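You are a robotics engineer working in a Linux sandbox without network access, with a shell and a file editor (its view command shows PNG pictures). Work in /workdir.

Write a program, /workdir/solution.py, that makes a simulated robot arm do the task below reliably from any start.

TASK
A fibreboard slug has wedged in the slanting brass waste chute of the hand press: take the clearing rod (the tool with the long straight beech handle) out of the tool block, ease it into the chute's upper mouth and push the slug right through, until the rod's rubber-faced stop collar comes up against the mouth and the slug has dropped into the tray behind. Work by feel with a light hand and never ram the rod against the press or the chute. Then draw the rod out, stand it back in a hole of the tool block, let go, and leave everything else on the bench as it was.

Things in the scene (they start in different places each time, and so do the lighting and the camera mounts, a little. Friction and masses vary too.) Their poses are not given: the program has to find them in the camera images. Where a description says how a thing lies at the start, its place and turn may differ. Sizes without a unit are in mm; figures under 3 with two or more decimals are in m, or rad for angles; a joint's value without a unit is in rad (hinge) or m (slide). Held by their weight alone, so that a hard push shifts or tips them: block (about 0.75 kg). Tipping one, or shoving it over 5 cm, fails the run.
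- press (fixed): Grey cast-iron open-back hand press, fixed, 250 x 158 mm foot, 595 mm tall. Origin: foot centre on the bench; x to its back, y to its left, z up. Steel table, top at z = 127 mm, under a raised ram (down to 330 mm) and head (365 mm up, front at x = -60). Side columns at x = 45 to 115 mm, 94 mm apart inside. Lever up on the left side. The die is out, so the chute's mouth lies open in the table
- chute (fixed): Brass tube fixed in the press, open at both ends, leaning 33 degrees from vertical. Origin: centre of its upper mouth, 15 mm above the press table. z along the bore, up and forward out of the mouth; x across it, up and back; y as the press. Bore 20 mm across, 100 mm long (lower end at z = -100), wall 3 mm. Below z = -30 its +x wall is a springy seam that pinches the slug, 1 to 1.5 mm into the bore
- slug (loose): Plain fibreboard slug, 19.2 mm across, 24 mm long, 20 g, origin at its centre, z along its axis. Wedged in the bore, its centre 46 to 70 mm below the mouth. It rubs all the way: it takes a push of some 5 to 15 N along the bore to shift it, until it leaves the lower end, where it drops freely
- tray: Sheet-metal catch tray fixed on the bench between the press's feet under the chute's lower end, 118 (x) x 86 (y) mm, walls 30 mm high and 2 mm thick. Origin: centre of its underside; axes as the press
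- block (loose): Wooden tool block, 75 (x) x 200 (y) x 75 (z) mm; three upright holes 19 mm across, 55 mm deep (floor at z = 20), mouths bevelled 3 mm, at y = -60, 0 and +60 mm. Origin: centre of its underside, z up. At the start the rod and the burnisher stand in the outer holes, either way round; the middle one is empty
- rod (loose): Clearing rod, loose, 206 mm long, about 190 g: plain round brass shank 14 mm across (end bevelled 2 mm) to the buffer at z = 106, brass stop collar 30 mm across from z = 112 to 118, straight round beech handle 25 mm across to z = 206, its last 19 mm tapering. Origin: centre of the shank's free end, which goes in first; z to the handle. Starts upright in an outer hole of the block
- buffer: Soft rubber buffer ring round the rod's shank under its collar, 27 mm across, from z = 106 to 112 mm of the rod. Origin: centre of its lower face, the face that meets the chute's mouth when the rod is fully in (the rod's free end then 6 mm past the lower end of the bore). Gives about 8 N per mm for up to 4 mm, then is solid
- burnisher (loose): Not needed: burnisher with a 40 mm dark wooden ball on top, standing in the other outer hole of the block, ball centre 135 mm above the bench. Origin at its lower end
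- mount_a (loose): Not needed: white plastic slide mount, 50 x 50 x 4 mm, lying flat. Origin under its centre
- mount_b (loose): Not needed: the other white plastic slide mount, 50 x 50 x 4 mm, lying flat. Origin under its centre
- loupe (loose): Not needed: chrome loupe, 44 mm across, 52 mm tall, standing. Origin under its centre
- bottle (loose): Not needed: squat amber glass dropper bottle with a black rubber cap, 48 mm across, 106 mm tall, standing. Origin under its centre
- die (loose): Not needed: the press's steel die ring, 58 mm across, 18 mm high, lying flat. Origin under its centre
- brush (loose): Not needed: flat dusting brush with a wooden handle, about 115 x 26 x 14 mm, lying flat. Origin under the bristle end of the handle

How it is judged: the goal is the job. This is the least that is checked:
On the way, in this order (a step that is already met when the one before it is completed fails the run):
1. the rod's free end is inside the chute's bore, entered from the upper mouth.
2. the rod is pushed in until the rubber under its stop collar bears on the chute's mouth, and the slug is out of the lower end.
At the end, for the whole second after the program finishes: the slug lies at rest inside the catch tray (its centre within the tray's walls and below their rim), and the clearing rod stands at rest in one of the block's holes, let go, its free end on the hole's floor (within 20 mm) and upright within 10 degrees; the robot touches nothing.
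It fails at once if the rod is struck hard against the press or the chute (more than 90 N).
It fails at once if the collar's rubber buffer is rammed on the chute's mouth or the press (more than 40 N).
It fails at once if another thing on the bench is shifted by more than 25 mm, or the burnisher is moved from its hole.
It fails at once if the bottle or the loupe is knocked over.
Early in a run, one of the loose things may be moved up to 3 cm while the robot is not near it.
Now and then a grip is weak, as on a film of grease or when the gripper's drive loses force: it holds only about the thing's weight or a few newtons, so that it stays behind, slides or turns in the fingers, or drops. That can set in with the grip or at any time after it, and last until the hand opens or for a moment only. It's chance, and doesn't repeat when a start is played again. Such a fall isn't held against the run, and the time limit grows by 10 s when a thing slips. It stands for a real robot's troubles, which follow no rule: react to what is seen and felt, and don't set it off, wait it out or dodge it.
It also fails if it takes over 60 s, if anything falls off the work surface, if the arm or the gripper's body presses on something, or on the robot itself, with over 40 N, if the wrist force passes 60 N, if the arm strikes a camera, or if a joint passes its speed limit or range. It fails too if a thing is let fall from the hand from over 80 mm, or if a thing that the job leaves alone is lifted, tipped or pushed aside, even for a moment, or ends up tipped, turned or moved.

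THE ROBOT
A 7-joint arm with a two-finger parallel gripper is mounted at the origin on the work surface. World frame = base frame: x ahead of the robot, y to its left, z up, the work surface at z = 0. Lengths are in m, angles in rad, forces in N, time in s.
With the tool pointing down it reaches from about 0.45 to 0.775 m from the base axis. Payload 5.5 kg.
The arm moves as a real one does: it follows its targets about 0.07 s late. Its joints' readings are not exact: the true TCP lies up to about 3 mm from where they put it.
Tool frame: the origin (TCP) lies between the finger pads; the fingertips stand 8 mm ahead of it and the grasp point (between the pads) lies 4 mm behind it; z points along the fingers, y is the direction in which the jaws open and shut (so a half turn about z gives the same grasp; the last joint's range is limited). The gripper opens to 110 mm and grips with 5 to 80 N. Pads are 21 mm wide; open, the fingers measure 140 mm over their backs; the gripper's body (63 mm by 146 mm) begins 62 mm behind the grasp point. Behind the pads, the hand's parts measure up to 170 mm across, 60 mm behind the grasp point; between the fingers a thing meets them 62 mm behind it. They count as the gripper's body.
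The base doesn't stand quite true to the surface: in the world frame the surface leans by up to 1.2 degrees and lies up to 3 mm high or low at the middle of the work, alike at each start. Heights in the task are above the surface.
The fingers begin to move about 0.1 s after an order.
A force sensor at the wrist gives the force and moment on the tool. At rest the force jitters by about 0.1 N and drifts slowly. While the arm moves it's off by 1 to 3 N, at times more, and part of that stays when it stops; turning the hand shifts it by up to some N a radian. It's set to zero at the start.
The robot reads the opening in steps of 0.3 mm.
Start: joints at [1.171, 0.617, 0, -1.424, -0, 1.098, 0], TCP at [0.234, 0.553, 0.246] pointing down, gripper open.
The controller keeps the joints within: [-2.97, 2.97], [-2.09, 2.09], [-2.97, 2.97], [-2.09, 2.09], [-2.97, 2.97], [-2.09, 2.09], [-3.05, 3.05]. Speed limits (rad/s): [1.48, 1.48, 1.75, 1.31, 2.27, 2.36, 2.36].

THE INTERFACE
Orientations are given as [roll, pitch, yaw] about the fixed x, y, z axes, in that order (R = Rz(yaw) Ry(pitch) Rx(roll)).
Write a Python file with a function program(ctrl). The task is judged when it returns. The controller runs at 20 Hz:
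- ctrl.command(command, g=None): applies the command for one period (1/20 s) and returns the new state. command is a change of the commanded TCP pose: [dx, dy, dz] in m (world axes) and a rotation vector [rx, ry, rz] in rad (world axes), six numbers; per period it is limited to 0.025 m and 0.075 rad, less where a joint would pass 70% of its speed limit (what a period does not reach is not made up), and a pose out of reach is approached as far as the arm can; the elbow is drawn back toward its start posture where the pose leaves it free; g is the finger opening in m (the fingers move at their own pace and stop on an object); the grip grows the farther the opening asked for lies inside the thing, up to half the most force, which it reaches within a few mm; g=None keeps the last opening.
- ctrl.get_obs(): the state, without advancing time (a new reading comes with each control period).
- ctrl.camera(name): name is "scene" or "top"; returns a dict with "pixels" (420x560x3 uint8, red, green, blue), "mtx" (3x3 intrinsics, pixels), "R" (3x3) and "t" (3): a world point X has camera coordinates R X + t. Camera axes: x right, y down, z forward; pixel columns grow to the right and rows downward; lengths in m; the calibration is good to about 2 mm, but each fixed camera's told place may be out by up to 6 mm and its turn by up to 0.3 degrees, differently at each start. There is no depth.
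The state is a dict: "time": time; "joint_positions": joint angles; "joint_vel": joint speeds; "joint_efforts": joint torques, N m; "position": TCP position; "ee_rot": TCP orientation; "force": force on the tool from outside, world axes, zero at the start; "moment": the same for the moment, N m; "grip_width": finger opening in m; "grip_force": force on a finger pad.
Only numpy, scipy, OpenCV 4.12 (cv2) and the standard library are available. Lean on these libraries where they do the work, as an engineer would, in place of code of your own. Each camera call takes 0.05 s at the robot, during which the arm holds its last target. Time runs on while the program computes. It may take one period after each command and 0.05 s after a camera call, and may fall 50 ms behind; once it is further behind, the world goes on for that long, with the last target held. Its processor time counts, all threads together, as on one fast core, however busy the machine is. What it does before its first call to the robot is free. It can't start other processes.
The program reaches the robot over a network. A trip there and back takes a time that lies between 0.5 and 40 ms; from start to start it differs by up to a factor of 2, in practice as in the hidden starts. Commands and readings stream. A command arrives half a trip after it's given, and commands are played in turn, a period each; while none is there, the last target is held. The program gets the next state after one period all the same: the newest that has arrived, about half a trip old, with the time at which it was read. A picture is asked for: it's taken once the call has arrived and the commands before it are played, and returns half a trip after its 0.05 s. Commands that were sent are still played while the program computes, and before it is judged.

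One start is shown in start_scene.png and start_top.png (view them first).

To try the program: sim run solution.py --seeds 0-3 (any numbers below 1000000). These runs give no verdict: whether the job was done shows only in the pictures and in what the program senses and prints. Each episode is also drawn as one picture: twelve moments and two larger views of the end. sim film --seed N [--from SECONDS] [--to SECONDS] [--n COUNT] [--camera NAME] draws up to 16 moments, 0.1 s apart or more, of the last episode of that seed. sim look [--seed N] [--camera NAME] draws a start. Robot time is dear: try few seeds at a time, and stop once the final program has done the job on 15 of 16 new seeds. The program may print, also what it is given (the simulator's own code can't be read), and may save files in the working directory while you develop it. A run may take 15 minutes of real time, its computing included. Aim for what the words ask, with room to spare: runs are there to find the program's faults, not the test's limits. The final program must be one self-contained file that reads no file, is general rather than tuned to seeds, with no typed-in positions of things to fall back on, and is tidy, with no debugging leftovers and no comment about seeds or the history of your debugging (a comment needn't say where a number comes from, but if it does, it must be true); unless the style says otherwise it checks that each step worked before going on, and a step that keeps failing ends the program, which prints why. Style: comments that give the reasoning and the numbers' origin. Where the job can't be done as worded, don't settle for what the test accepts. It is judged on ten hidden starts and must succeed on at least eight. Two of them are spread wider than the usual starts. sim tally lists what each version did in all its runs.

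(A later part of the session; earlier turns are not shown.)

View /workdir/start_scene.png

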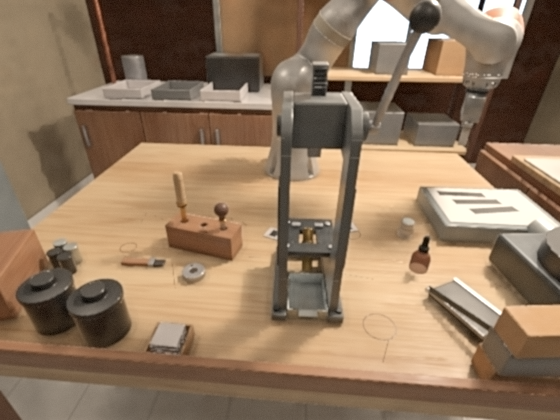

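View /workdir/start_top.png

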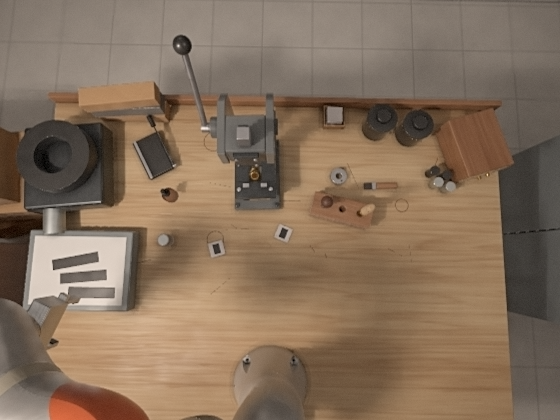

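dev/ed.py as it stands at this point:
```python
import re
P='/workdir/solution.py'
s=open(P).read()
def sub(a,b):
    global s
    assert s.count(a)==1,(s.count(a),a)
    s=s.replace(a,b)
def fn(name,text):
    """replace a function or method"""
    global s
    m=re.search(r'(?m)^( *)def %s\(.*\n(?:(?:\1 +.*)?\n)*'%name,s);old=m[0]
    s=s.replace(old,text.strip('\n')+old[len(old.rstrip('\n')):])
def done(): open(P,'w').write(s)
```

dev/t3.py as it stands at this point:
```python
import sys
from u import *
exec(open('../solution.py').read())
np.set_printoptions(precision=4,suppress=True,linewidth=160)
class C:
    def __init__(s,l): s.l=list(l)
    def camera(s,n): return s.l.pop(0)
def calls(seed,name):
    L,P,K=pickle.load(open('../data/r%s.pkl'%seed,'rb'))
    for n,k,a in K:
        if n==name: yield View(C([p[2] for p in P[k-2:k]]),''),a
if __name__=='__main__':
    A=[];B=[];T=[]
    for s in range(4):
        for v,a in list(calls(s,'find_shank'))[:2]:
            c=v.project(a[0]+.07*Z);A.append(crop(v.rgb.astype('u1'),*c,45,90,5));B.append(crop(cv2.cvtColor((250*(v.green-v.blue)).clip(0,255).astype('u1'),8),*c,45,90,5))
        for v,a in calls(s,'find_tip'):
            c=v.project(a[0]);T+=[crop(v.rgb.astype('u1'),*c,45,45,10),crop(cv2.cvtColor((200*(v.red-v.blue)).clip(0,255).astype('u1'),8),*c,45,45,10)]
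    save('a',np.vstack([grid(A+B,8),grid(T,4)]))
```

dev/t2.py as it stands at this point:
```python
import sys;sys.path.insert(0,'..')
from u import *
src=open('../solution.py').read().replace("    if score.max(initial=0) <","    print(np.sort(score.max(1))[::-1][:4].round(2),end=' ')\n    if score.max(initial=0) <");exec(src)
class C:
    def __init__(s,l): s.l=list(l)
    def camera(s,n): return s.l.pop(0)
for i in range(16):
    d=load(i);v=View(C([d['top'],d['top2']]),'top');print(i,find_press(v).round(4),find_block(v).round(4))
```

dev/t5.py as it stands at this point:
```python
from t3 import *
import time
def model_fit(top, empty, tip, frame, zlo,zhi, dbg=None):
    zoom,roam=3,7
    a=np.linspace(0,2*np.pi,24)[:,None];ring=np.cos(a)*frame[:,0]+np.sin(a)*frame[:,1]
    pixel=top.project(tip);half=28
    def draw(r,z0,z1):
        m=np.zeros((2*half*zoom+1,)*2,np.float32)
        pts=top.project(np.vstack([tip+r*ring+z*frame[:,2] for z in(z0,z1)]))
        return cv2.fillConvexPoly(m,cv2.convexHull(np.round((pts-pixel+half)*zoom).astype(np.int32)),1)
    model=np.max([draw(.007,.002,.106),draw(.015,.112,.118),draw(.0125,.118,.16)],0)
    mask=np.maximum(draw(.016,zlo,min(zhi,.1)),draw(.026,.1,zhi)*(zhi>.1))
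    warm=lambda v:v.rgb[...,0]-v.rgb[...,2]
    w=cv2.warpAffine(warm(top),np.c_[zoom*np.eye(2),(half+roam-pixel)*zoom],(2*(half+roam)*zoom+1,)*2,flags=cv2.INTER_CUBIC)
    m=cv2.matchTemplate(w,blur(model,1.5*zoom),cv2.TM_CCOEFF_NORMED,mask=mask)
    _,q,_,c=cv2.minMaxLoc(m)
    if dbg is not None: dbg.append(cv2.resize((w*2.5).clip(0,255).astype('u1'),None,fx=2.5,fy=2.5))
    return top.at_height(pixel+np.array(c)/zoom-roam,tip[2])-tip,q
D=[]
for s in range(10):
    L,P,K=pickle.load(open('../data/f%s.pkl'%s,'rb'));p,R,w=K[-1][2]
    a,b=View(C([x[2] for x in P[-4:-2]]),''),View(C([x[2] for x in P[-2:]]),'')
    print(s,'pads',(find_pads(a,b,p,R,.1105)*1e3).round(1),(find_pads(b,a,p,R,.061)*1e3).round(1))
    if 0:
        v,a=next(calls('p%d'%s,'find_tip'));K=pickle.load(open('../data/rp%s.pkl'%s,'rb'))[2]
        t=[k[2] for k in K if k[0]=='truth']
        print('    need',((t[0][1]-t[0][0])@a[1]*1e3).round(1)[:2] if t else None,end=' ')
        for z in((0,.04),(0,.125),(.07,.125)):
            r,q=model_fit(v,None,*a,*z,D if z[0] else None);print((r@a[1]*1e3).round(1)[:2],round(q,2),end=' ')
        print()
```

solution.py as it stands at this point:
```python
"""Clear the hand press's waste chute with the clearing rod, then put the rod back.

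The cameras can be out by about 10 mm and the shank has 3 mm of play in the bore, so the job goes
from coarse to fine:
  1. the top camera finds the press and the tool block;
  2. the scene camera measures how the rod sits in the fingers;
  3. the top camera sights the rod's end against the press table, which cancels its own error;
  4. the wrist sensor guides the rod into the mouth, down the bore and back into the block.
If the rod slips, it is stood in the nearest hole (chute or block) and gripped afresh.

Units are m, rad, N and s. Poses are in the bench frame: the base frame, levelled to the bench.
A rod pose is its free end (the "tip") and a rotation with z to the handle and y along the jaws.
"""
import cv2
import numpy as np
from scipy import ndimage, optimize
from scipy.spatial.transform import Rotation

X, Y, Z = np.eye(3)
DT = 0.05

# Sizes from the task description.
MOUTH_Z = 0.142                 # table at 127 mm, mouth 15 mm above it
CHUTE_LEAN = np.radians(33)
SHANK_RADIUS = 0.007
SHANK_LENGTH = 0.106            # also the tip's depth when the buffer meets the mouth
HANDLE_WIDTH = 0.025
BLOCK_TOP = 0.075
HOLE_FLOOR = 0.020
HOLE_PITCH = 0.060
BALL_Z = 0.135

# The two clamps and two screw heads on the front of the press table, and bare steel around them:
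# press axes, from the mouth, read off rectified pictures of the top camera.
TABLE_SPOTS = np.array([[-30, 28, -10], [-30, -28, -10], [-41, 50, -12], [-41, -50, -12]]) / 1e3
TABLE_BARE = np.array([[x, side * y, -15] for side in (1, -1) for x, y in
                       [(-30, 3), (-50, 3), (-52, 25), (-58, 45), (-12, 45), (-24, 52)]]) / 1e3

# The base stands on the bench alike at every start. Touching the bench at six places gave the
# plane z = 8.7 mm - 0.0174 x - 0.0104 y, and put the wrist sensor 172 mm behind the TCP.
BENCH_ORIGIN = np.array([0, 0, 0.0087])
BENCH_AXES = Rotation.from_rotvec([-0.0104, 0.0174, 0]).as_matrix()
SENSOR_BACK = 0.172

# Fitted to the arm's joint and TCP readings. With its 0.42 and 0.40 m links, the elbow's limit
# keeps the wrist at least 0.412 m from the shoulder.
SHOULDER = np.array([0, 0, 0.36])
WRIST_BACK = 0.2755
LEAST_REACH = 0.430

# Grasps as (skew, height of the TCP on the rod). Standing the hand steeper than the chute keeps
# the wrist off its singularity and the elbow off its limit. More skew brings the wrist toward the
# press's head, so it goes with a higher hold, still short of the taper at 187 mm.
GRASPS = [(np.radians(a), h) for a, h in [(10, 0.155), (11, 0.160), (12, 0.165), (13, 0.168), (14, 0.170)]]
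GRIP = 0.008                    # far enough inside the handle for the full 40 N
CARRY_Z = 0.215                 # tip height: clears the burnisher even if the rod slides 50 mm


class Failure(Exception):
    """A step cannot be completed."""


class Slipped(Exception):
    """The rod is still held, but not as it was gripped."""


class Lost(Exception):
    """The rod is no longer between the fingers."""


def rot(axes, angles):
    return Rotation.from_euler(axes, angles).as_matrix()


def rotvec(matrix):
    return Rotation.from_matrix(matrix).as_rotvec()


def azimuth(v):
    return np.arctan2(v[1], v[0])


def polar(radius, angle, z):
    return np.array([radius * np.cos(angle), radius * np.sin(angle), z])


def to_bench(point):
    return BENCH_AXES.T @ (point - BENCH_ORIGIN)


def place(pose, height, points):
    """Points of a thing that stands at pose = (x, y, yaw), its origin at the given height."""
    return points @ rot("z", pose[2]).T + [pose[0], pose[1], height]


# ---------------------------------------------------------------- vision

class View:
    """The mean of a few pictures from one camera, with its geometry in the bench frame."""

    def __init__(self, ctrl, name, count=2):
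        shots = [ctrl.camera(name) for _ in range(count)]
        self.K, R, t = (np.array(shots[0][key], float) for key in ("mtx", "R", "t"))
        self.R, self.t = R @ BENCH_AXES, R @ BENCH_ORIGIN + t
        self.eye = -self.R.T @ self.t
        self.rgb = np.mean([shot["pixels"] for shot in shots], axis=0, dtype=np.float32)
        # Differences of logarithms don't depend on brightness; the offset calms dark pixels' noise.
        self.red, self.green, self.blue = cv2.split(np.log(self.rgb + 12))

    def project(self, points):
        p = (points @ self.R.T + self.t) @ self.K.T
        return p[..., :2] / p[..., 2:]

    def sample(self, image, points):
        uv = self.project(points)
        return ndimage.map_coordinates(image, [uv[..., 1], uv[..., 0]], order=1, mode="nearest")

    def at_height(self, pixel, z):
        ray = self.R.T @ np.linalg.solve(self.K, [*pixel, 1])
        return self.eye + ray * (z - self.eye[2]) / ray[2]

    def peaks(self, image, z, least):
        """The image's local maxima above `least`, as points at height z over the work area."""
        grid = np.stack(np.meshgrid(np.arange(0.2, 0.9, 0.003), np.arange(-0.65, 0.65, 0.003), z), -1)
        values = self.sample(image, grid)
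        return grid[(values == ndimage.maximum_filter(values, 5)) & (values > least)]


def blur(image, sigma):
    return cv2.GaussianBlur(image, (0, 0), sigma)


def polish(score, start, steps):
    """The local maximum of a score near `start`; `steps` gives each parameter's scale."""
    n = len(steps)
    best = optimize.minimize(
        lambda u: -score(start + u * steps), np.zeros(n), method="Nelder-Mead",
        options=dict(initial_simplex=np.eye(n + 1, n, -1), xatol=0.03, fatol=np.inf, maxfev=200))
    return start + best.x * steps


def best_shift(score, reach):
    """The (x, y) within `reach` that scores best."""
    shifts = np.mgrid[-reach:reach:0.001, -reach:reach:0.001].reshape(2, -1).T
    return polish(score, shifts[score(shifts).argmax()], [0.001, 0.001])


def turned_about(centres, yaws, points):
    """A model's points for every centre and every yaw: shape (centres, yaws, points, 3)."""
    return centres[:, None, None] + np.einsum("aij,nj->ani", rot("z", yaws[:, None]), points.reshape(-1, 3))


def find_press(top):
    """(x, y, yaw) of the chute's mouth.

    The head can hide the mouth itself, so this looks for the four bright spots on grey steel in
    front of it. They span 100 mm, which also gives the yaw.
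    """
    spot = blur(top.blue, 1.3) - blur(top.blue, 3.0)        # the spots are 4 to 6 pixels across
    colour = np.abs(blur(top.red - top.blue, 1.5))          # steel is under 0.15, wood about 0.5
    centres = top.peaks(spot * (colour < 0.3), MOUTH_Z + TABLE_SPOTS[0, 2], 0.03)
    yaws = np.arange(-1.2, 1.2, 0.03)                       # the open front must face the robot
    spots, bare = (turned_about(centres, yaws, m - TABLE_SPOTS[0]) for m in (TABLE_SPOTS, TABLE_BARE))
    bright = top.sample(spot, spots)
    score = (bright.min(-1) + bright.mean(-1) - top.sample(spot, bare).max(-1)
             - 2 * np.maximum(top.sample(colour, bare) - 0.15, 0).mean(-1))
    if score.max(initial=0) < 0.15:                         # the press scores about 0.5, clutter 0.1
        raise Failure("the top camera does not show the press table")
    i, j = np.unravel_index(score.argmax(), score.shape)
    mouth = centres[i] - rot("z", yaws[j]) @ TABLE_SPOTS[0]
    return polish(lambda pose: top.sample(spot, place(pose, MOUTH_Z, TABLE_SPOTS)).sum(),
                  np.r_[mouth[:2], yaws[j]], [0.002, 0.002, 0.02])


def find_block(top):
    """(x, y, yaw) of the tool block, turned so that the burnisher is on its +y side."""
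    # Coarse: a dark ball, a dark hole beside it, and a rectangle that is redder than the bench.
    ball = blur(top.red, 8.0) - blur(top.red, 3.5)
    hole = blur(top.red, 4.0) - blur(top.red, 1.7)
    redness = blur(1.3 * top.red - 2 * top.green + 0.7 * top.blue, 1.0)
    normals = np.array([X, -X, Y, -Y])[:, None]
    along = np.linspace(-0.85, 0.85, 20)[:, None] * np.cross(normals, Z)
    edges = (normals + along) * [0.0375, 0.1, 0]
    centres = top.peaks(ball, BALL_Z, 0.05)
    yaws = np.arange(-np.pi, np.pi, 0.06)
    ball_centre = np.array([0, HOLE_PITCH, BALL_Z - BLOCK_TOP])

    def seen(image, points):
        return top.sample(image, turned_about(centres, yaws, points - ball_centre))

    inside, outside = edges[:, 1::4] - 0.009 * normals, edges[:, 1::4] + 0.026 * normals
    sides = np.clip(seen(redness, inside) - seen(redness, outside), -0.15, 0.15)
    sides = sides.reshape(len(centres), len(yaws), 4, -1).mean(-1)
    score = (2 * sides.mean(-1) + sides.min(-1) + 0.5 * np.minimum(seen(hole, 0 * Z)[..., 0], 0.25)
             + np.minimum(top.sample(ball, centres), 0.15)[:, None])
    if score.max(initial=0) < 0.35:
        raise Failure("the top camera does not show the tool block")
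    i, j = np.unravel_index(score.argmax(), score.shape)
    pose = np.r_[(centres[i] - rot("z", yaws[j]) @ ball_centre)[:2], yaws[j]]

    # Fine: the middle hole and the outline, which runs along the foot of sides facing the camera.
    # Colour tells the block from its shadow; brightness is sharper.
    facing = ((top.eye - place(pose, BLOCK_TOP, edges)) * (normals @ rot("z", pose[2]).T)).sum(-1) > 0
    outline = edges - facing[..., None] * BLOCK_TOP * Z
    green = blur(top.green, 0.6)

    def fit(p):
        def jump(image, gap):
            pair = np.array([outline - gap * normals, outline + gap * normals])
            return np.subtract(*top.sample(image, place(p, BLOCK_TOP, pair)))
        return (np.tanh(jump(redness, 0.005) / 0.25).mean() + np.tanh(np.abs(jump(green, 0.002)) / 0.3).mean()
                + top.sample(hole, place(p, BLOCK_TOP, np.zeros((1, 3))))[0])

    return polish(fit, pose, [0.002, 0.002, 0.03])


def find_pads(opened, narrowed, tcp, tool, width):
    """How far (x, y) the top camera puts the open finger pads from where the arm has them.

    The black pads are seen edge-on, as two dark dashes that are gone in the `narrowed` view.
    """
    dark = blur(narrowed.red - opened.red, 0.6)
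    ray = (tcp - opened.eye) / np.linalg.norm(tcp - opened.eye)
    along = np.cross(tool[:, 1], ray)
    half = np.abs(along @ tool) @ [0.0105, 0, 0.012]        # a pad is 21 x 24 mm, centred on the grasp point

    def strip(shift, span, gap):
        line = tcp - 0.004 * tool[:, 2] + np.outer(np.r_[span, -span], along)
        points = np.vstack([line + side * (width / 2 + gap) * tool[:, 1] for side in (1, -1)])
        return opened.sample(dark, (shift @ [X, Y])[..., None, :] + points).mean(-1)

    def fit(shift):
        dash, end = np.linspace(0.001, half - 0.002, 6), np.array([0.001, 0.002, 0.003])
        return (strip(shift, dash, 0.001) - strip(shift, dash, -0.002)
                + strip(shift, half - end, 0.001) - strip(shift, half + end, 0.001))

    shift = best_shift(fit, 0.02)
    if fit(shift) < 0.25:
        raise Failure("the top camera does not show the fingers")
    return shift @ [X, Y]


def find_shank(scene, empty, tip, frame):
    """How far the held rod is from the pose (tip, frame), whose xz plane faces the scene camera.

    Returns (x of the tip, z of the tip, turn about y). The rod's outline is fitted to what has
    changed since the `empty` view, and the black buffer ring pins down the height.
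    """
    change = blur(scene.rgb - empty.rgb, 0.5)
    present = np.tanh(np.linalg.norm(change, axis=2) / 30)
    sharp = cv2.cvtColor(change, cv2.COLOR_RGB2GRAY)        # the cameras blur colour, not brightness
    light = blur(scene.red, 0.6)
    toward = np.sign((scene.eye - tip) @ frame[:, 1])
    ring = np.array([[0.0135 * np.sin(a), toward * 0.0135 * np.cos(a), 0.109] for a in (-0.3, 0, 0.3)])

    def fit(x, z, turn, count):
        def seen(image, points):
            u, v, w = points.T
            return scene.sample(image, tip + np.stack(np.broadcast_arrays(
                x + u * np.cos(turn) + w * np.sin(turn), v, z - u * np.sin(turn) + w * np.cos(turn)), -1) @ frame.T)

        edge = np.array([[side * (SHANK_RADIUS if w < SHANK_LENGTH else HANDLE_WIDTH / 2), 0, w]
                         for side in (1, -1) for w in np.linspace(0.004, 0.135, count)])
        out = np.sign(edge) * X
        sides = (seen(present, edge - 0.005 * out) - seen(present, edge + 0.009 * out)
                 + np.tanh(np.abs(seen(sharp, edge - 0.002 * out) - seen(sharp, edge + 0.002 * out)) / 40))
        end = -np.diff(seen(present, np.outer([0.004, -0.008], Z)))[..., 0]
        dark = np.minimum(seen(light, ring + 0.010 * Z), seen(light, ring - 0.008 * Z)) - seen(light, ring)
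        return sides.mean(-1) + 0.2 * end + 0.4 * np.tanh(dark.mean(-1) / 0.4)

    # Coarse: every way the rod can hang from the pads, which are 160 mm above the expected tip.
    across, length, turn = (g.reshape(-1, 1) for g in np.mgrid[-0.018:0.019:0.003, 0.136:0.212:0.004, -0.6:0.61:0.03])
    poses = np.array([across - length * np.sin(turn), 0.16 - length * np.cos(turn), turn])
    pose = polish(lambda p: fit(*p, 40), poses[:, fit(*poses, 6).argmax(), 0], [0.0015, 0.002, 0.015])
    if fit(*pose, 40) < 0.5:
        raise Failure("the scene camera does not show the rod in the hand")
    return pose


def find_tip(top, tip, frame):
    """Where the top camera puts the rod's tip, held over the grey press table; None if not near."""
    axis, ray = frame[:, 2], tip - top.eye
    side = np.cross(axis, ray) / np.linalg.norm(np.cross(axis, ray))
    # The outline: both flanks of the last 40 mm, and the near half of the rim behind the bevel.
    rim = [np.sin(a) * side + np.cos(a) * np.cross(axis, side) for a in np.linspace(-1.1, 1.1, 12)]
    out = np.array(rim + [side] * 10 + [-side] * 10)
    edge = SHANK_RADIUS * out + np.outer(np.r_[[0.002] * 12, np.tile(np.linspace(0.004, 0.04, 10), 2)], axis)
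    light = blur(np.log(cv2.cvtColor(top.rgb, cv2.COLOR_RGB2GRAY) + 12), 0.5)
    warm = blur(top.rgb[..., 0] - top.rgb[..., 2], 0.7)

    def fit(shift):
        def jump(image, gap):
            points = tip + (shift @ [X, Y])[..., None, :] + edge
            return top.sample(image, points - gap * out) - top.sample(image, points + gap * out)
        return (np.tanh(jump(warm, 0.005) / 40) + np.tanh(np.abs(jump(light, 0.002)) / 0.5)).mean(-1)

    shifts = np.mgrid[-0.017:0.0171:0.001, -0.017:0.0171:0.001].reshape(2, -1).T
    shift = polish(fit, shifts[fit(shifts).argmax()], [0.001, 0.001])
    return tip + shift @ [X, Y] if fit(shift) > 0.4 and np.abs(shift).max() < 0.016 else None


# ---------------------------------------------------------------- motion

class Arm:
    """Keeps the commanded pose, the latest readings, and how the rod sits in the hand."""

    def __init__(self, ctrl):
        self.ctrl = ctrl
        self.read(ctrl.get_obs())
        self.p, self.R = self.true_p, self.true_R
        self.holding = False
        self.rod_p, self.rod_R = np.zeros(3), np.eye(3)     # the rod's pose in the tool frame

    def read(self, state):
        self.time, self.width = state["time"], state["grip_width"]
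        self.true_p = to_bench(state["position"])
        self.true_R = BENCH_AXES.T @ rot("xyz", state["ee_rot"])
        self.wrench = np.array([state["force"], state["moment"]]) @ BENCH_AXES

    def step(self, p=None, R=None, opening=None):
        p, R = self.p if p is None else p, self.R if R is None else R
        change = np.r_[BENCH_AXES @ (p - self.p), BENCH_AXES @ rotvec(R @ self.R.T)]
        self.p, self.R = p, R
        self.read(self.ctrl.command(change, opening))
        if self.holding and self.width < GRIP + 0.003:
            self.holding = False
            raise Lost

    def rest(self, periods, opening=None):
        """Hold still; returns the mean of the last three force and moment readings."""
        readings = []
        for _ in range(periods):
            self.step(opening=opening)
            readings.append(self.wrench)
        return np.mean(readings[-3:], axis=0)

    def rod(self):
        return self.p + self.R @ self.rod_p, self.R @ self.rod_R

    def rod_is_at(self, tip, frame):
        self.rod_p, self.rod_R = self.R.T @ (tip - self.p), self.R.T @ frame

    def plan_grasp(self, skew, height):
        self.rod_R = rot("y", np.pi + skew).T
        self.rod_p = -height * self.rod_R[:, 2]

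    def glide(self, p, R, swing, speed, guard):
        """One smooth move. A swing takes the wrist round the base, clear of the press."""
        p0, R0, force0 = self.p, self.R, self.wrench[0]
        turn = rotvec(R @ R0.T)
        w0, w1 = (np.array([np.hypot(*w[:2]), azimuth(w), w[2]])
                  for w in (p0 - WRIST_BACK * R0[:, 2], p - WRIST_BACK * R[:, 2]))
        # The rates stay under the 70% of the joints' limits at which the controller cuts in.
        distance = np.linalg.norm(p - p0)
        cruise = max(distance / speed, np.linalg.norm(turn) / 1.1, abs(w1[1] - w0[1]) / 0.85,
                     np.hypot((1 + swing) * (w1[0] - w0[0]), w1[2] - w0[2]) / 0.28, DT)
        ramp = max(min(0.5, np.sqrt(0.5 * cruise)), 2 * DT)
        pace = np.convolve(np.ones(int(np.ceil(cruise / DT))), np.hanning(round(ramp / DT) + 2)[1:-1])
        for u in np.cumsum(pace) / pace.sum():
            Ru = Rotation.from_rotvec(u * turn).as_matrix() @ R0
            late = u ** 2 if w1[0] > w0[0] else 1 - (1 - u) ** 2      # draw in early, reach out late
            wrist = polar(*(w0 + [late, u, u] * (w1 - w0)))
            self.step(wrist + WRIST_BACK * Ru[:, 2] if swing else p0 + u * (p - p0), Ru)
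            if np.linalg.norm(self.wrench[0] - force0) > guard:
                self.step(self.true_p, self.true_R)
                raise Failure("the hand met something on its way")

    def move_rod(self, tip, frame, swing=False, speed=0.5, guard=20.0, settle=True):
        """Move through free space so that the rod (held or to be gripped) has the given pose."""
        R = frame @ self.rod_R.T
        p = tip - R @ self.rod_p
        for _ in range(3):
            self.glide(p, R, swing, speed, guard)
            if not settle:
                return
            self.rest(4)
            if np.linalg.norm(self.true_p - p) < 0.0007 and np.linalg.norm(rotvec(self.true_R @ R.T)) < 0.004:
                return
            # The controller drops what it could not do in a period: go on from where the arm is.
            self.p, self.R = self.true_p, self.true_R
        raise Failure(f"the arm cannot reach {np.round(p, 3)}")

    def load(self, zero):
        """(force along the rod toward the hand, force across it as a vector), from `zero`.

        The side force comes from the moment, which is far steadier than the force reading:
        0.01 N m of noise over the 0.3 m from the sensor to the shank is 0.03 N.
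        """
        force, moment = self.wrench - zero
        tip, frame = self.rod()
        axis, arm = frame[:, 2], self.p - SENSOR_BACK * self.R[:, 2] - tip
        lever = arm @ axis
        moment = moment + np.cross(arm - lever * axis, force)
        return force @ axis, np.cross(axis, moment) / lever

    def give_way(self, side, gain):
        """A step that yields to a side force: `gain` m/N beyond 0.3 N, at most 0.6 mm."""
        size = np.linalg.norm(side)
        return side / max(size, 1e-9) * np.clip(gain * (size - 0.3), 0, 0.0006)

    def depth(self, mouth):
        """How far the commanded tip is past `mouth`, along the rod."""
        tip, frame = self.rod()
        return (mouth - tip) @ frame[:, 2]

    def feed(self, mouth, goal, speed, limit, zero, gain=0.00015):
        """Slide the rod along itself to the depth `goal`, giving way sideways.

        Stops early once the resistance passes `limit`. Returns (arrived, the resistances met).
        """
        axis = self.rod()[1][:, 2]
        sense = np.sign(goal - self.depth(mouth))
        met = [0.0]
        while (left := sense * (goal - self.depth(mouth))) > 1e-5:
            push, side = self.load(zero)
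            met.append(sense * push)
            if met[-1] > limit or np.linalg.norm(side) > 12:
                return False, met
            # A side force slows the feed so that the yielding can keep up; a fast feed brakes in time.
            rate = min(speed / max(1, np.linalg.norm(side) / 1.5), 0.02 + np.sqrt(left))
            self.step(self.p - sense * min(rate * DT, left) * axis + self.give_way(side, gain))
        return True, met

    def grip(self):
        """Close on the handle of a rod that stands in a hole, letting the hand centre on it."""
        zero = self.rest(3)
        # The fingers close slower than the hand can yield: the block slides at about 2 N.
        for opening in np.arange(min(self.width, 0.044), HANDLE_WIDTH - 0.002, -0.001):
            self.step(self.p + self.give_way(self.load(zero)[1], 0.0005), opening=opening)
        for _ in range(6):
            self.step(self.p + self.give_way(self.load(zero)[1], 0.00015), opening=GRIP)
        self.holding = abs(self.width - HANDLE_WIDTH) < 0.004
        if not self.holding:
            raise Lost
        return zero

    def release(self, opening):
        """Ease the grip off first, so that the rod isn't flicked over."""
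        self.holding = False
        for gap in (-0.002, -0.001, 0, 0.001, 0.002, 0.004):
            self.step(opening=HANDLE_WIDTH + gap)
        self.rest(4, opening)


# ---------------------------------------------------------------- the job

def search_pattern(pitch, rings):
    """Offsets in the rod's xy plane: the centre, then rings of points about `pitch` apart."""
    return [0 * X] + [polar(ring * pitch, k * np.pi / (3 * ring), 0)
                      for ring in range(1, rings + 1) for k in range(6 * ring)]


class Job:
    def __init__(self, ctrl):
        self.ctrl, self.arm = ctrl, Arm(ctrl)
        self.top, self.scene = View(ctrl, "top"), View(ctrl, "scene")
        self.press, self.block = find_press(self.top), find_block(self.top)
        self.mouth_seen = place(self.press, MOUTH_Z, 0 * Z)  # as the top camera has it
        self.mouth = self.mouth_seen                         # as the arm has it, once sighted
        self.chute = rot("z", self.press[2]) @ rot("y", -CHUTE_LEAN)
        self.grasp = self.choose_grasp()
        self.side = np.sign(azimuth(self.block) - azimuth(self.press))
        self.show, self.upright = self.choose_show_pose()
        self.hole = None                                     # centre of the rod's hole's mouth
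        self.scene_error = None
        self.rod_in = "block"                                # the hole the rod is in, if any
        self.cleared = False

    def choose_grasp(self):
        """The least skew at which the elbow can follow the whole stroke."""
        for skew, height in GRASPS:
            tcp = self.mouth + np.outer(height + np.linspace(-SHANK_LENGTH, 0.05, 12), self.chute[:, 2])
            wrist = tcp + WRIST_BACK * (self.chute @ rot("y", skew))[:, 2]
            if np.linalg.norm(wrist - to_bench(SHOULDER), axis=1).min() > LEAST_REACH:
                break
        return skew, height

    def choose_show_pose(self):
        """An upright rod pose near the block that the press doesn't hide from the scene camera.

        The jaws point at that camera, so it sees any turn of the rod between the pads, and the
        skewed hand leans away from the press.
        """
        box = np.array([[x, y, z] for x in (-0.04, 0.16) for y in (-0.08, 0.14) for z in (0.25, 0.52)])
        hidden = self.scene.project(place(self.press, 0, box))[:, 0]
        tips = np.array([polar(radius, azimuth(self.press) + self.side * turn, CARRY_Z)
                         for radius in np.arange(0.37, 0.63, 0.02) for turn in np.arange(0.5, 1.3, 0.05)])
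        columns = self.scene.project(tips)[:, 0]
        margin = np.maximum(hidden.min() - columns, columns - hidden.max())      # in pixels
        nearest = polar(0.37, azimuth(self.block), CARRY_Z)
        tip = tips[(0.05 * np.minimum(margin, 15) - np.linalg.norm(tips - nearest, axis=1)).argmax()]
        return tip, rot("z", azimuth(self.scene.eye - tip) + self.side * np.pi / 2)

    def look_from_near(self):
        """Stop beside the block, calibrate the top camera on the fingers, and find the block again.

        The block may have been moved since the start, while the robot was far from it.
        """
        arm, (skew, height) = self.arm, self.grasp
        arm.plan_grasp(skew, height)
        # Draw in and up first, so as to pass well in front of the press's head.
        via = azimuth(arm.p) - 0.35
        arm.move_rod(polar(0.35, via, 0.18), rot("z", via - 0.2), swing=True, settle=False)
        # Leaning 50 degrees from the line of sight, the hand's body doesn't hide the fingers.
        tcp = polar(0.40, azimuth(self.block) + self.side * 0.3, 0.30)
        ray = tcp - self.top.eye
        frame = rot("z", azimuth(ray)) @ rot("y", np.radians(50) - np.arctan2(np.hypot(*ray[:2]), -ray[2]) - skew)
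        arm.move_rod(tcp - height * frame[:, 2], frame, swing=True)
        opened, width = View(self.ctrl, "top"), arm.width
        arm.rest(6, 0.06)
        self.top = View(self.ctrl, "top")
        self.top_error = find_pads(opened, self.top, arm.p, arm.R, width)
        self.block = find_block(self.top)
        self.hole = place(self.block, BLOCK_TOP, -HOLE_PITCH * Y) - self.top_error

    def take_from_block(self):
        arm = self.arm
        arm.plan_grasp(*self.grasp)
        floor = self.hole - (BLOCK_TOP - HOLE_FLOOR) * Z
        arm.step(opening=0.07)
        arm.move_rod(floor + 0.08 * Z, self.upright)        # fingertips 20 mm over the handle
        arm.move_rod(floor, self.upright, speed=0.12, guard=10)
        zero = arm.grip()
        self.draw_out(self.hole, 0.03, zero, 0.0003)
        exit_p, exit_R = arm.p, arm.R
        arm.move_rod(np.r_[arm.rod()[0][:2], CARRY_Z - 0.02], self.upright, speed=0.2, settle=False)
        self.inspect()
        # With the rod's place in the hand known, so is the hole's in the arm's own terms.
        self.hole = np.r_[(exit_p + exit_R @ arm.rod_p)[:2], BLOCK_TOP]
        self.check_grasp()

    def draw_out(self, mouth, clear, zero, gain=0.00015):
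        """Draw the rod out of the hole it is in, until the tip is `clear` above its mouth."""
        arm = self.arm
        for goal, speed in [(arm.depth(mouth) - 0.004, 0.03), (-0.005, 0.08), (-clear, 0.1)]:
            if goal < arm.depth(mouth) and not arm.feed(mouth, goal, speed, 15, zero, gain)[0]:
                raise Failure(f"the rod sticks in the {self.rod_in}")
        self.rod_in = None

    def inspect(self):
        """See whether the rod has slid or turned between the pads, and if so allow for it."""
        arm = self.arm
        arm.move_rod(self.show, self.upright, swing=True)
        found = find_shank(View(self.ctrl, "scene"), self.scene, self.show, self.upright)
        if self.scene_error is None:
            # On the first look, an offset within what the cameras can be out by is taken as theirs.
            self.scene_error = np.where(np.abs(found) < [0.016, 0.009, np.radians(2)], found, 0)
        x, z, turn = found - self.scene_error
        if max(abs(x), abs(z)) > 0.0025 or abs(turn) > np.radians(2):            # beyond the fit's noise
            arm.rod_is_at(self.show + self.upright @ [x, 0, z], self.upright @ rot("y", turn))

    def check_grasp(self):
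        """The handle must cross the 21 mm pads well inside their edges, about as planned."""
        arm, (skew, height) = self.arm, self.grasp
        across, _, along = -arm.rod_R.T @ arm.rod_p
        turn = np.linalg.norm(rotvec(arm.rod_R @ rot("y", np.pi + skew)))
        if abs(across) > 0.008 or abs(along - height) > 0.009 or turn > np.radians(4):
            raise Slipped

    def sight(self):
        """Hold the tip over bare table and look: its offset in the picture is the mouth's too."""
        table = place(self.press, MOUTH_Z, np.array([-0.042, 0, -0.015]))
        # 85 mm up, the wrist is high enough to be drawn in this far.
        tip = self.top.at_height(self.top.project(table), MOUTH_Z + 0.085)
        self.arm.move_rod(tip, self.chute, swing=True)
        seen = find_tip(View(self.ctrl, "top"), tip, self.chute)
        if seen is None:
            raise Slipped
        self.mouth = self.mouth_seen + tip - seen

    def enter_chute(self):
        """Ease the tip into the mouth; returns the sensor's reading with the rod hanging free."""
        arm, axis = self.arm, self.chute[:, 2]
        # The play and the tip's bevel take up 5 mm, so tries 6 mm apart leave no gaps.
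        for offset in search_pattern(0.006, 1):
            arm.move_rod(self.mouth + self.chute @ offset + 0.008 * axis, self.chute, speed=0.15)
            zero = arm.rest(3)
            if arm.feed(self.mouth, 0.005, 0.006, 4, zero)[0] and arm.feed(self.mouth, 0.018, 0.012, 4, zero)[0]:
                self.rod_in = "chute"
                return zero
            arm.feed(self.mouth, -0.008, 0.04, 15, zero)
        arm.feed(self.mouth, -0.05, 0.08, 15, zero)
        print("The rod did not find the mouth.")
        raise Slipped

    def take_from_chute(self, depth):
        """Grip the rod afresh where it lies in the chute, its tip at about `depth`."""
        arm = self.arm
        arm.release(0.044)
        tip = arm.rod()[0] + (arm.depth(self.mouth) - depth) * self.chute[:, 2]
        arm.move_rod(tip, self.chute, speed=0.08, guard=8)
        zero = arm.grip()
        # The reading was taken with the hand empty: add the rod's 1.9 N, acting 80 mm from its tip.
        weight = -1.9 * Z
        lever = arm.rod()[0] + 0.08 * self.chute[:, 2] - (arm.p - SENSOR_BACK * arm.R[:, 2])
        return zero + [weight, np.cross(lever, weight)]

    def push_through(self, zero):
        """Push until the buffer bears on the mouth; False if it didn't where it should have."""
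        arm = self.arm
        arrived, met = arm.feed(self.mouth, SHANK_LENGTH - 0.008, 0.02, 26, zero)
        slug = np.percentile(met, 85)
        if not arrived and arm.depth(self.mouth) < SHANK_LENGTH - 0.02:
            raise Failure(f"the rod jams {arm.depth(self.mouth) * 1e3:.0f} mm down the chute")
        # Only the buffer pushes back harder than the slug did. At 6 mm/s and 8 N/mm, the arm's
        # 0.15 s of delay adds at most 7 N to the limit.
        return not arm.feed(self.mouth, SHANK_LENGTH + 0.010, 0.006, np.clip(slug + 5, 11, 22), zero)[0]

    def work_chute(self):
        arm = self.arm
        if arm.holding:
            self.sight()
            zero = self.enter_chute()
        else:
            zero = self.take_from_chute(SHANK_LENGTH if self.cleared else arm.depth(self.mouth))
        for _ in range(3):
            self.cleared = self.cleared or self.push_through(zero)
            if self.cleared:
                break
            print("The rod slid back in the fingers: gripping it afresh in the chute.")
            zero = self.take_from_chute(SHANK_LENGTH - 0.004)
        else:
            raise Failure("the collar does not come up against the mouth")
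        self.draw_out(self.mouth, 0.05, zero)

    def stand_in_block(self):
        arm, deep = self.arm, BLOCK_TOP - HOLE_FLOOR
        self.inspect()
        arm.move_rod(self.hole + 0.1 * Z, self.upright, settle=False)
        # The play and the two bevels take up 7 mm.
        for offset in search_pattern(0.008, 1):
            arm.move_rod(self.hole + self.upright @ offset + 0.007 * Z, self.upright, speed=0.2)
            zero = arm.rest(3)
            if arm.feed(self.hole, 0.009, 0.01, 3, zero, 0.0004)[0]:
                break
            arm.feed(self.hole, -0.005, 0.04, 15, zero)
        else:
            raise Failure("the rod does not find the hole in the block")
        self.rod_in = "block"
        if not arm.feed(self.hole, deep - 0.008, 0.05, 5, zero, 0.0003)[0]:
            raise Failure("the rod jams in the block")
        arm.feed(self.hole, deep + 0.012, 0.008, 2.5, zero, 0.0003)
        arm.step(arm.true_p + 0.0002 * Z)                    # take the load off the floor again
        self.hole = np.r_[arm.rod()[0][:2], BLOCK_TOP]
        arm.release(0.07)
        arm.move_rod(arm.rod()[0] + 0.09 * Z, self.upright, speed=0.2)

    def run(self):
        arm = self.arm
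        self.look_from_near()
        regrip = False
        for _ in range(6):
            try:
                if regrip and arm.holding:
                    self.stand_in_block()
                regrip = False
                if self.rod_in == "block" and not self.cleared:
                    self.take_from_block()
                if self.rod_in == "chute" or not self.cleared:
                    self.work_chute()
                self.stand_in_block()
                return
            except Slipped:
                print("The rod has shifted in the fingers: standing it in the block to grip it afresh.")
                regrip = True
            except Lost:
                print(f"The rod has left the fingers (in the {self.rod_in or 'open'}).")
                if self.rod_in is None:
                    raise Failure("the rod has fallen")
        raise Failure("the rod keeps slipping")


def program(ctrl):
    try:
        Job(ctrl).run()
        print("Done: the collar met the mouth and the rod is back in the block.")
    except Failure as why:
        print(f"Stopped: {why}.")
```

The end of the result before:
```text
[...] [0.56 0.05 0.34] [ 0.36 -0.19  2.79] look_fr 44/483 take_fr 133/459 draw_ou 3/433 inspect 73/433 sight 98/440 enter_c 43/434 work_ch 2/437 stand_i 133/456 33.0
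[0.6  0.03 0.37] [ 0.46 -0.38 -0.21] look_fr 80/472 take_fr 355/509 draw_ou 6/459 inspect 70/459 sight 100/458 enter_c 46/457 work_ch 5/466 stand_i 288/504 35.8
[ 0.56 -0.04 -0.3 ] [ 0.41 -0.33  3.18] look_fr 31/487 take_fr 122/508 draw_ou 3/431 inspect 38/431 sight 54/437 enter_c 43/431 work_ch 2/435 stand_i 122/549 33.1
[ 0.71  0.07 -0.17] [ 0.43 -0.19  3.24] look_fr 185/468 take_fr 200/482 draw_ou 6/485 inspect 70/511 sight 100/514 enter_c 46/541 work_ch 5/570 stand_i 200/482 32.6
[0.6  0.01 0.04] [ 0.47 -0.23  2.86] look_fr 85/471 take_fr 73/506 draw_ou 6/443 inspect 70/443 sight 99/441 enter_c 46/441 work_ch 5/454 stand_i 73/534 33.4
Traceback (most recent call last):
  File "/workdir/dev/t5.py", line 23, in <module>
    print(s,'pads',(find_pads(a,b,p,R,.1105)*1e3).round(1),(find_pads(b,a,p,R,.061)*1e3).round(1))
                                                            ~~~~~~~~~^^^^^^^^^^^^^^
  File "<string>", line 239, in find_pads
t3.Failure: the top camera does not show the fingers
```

```bash
cd /workdir/dev; python3 - <<'E'
from ed import *
sub("[(10, 0.155), (11, 0.160), (12, 0.165), (13, 0.168), (14, 0.170)]","[(7, 0.155), (9, 0.158), (11, 0.165), (13, 0.172)]")
fn('find_pads','''
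def find_pads(opened, narrowed, tcp, tool, width):
    """How far (x, y) the top camera puts the open fingers from where the arm has them.

    They are gone from their places in the `narrowed` view. Their black pads are seen edge-on, as
    two dark dashes.
    """
    present = np.tanh(np.linalg.norm(blur(opened.rgb - narrowed.rgb, 0.5), axis=2) / 40)
    dark = blur(np.clip(narrowed.red - opened.red, 0, 0.7), 0.5)
    ray = (tcp - opened.eye) / np.linalg.norm(tcp - opened.eye)
    along = np.cross(tool[:, 1], ray)
    along *= np.sign(along @ tool[:, 2])
    half = np.abs(along @ tool) @ [0.0105, 0, 0.012]        # a pad is 21 x 24 mm, centred on the grasp point
    dash, end = np.linspace(-0.9, 0.9, 12) * half, np.array([0.001, 0.002, 0.003])

    def fit(shift):
        def seen(image, span, gap):
            line = tcp - 0.004 * tool[:, 2] + np.outer(span, along)
            points = np.vstack([line + side * (width / 2 + gap) * tool[:, 1] for side in (1, -1)])
            return opened.sample(image, (shift @ [X, Y])[..., None, :] + points).mean(-1)
        return (seen(dark, dash, 0.001) - seen(dark, dash, -0.002)                       # the pads' faces
                + seen(dark, half - end, 0.001) - seen(dark, half + end, 0.001)          # their two ends
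                + seen(dark, end - half, 0.001) - seen(dark, -end - half, 0.001)
                + seen(present, half - end, 0.006) - seen(present, half + end, 0.006))   # the fingertips

    shift = best_shift(fit, 0.02)
    if fit(shift) < 0.25:
        raise Failure("the top camera does not show the fingers")
    return shift @ [X, Y]
''')
done()
E
cat > t6.py <<'E'
from t3 import *
exec(open('../solution.py').read().replace("    if fit(shift) < 0.25","    print(round(fit(shift),2),end=' ')\n    if fit(shift) < 0"))
A=[]
for s in range(10):
    L,P,K=pickle.load(open('../data/f%s.pkl'%s,'rb'));p,R,w=K[-1][2]
    a,b=View(C([x[2] for x in P[-4:-2]]),''),View(C([x[2] for x in P[-2:]]),'');e=find_pads(a,b,p,R,.1105)
    print(s,'pads',(e*1e3).round(1),(find_pads(b,a,p,R,.0605)*1e3).round(1))
    for sd in(1,-1):
        q=p+e+sd*.0552*R[:,1];c=a.project(q);im=crop(a.rgb.astype('u1'),*c,24,24,15)
        for x in(-.0105,.0105):
            for z in(.008,-.016): cv2.circle(im,((a.project(q+R@[x,0,z])-c+12)*15).round().astype(int).tolist(),2,(0,255,0))
        A.append(im)
save('a',grid(A,5))
E
python3 t6.py
```

View /workdir/pics/a.png

```text
1.12 1.11 0 pads [4.4 0.6 0. ] [4.5 0.1 0. ]
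1.6 1.56 1 pads [-1.5  7.2  0. ] [-1.8  7.6  0. ]
1.16 1.11 2 pads [ 6.  -2.2  0. ] [ 5.2 -1.7  0. ]
1.12 1.03 3 pads [ 1.7 -4.3  0. ] [ 2.1 -4.4  0. ]
1.46 1.46 4 pads [-2.9  1.1  0. ] [-2.9  1.4  0. ]
1.14 1.06 5 pads [-0.5  0.3  0. ] [-0.3  0.5  0. ]
1.4 1.42 6 pads [-0.7 -2.6  0. ] [-0.5 -2.7  0. ]
1.07 1.14 7 pads [-0.6 -4.   0. ] [ 0.4 -3.4  0. ]
1.61 1.59 8 pads [ 0.4 -3.   0. ] [ 0.6 -3.9  0. ]
1.01 1.07 9 pads [7.2 1.5 0. ] [7.2 2.1 0. ]
```

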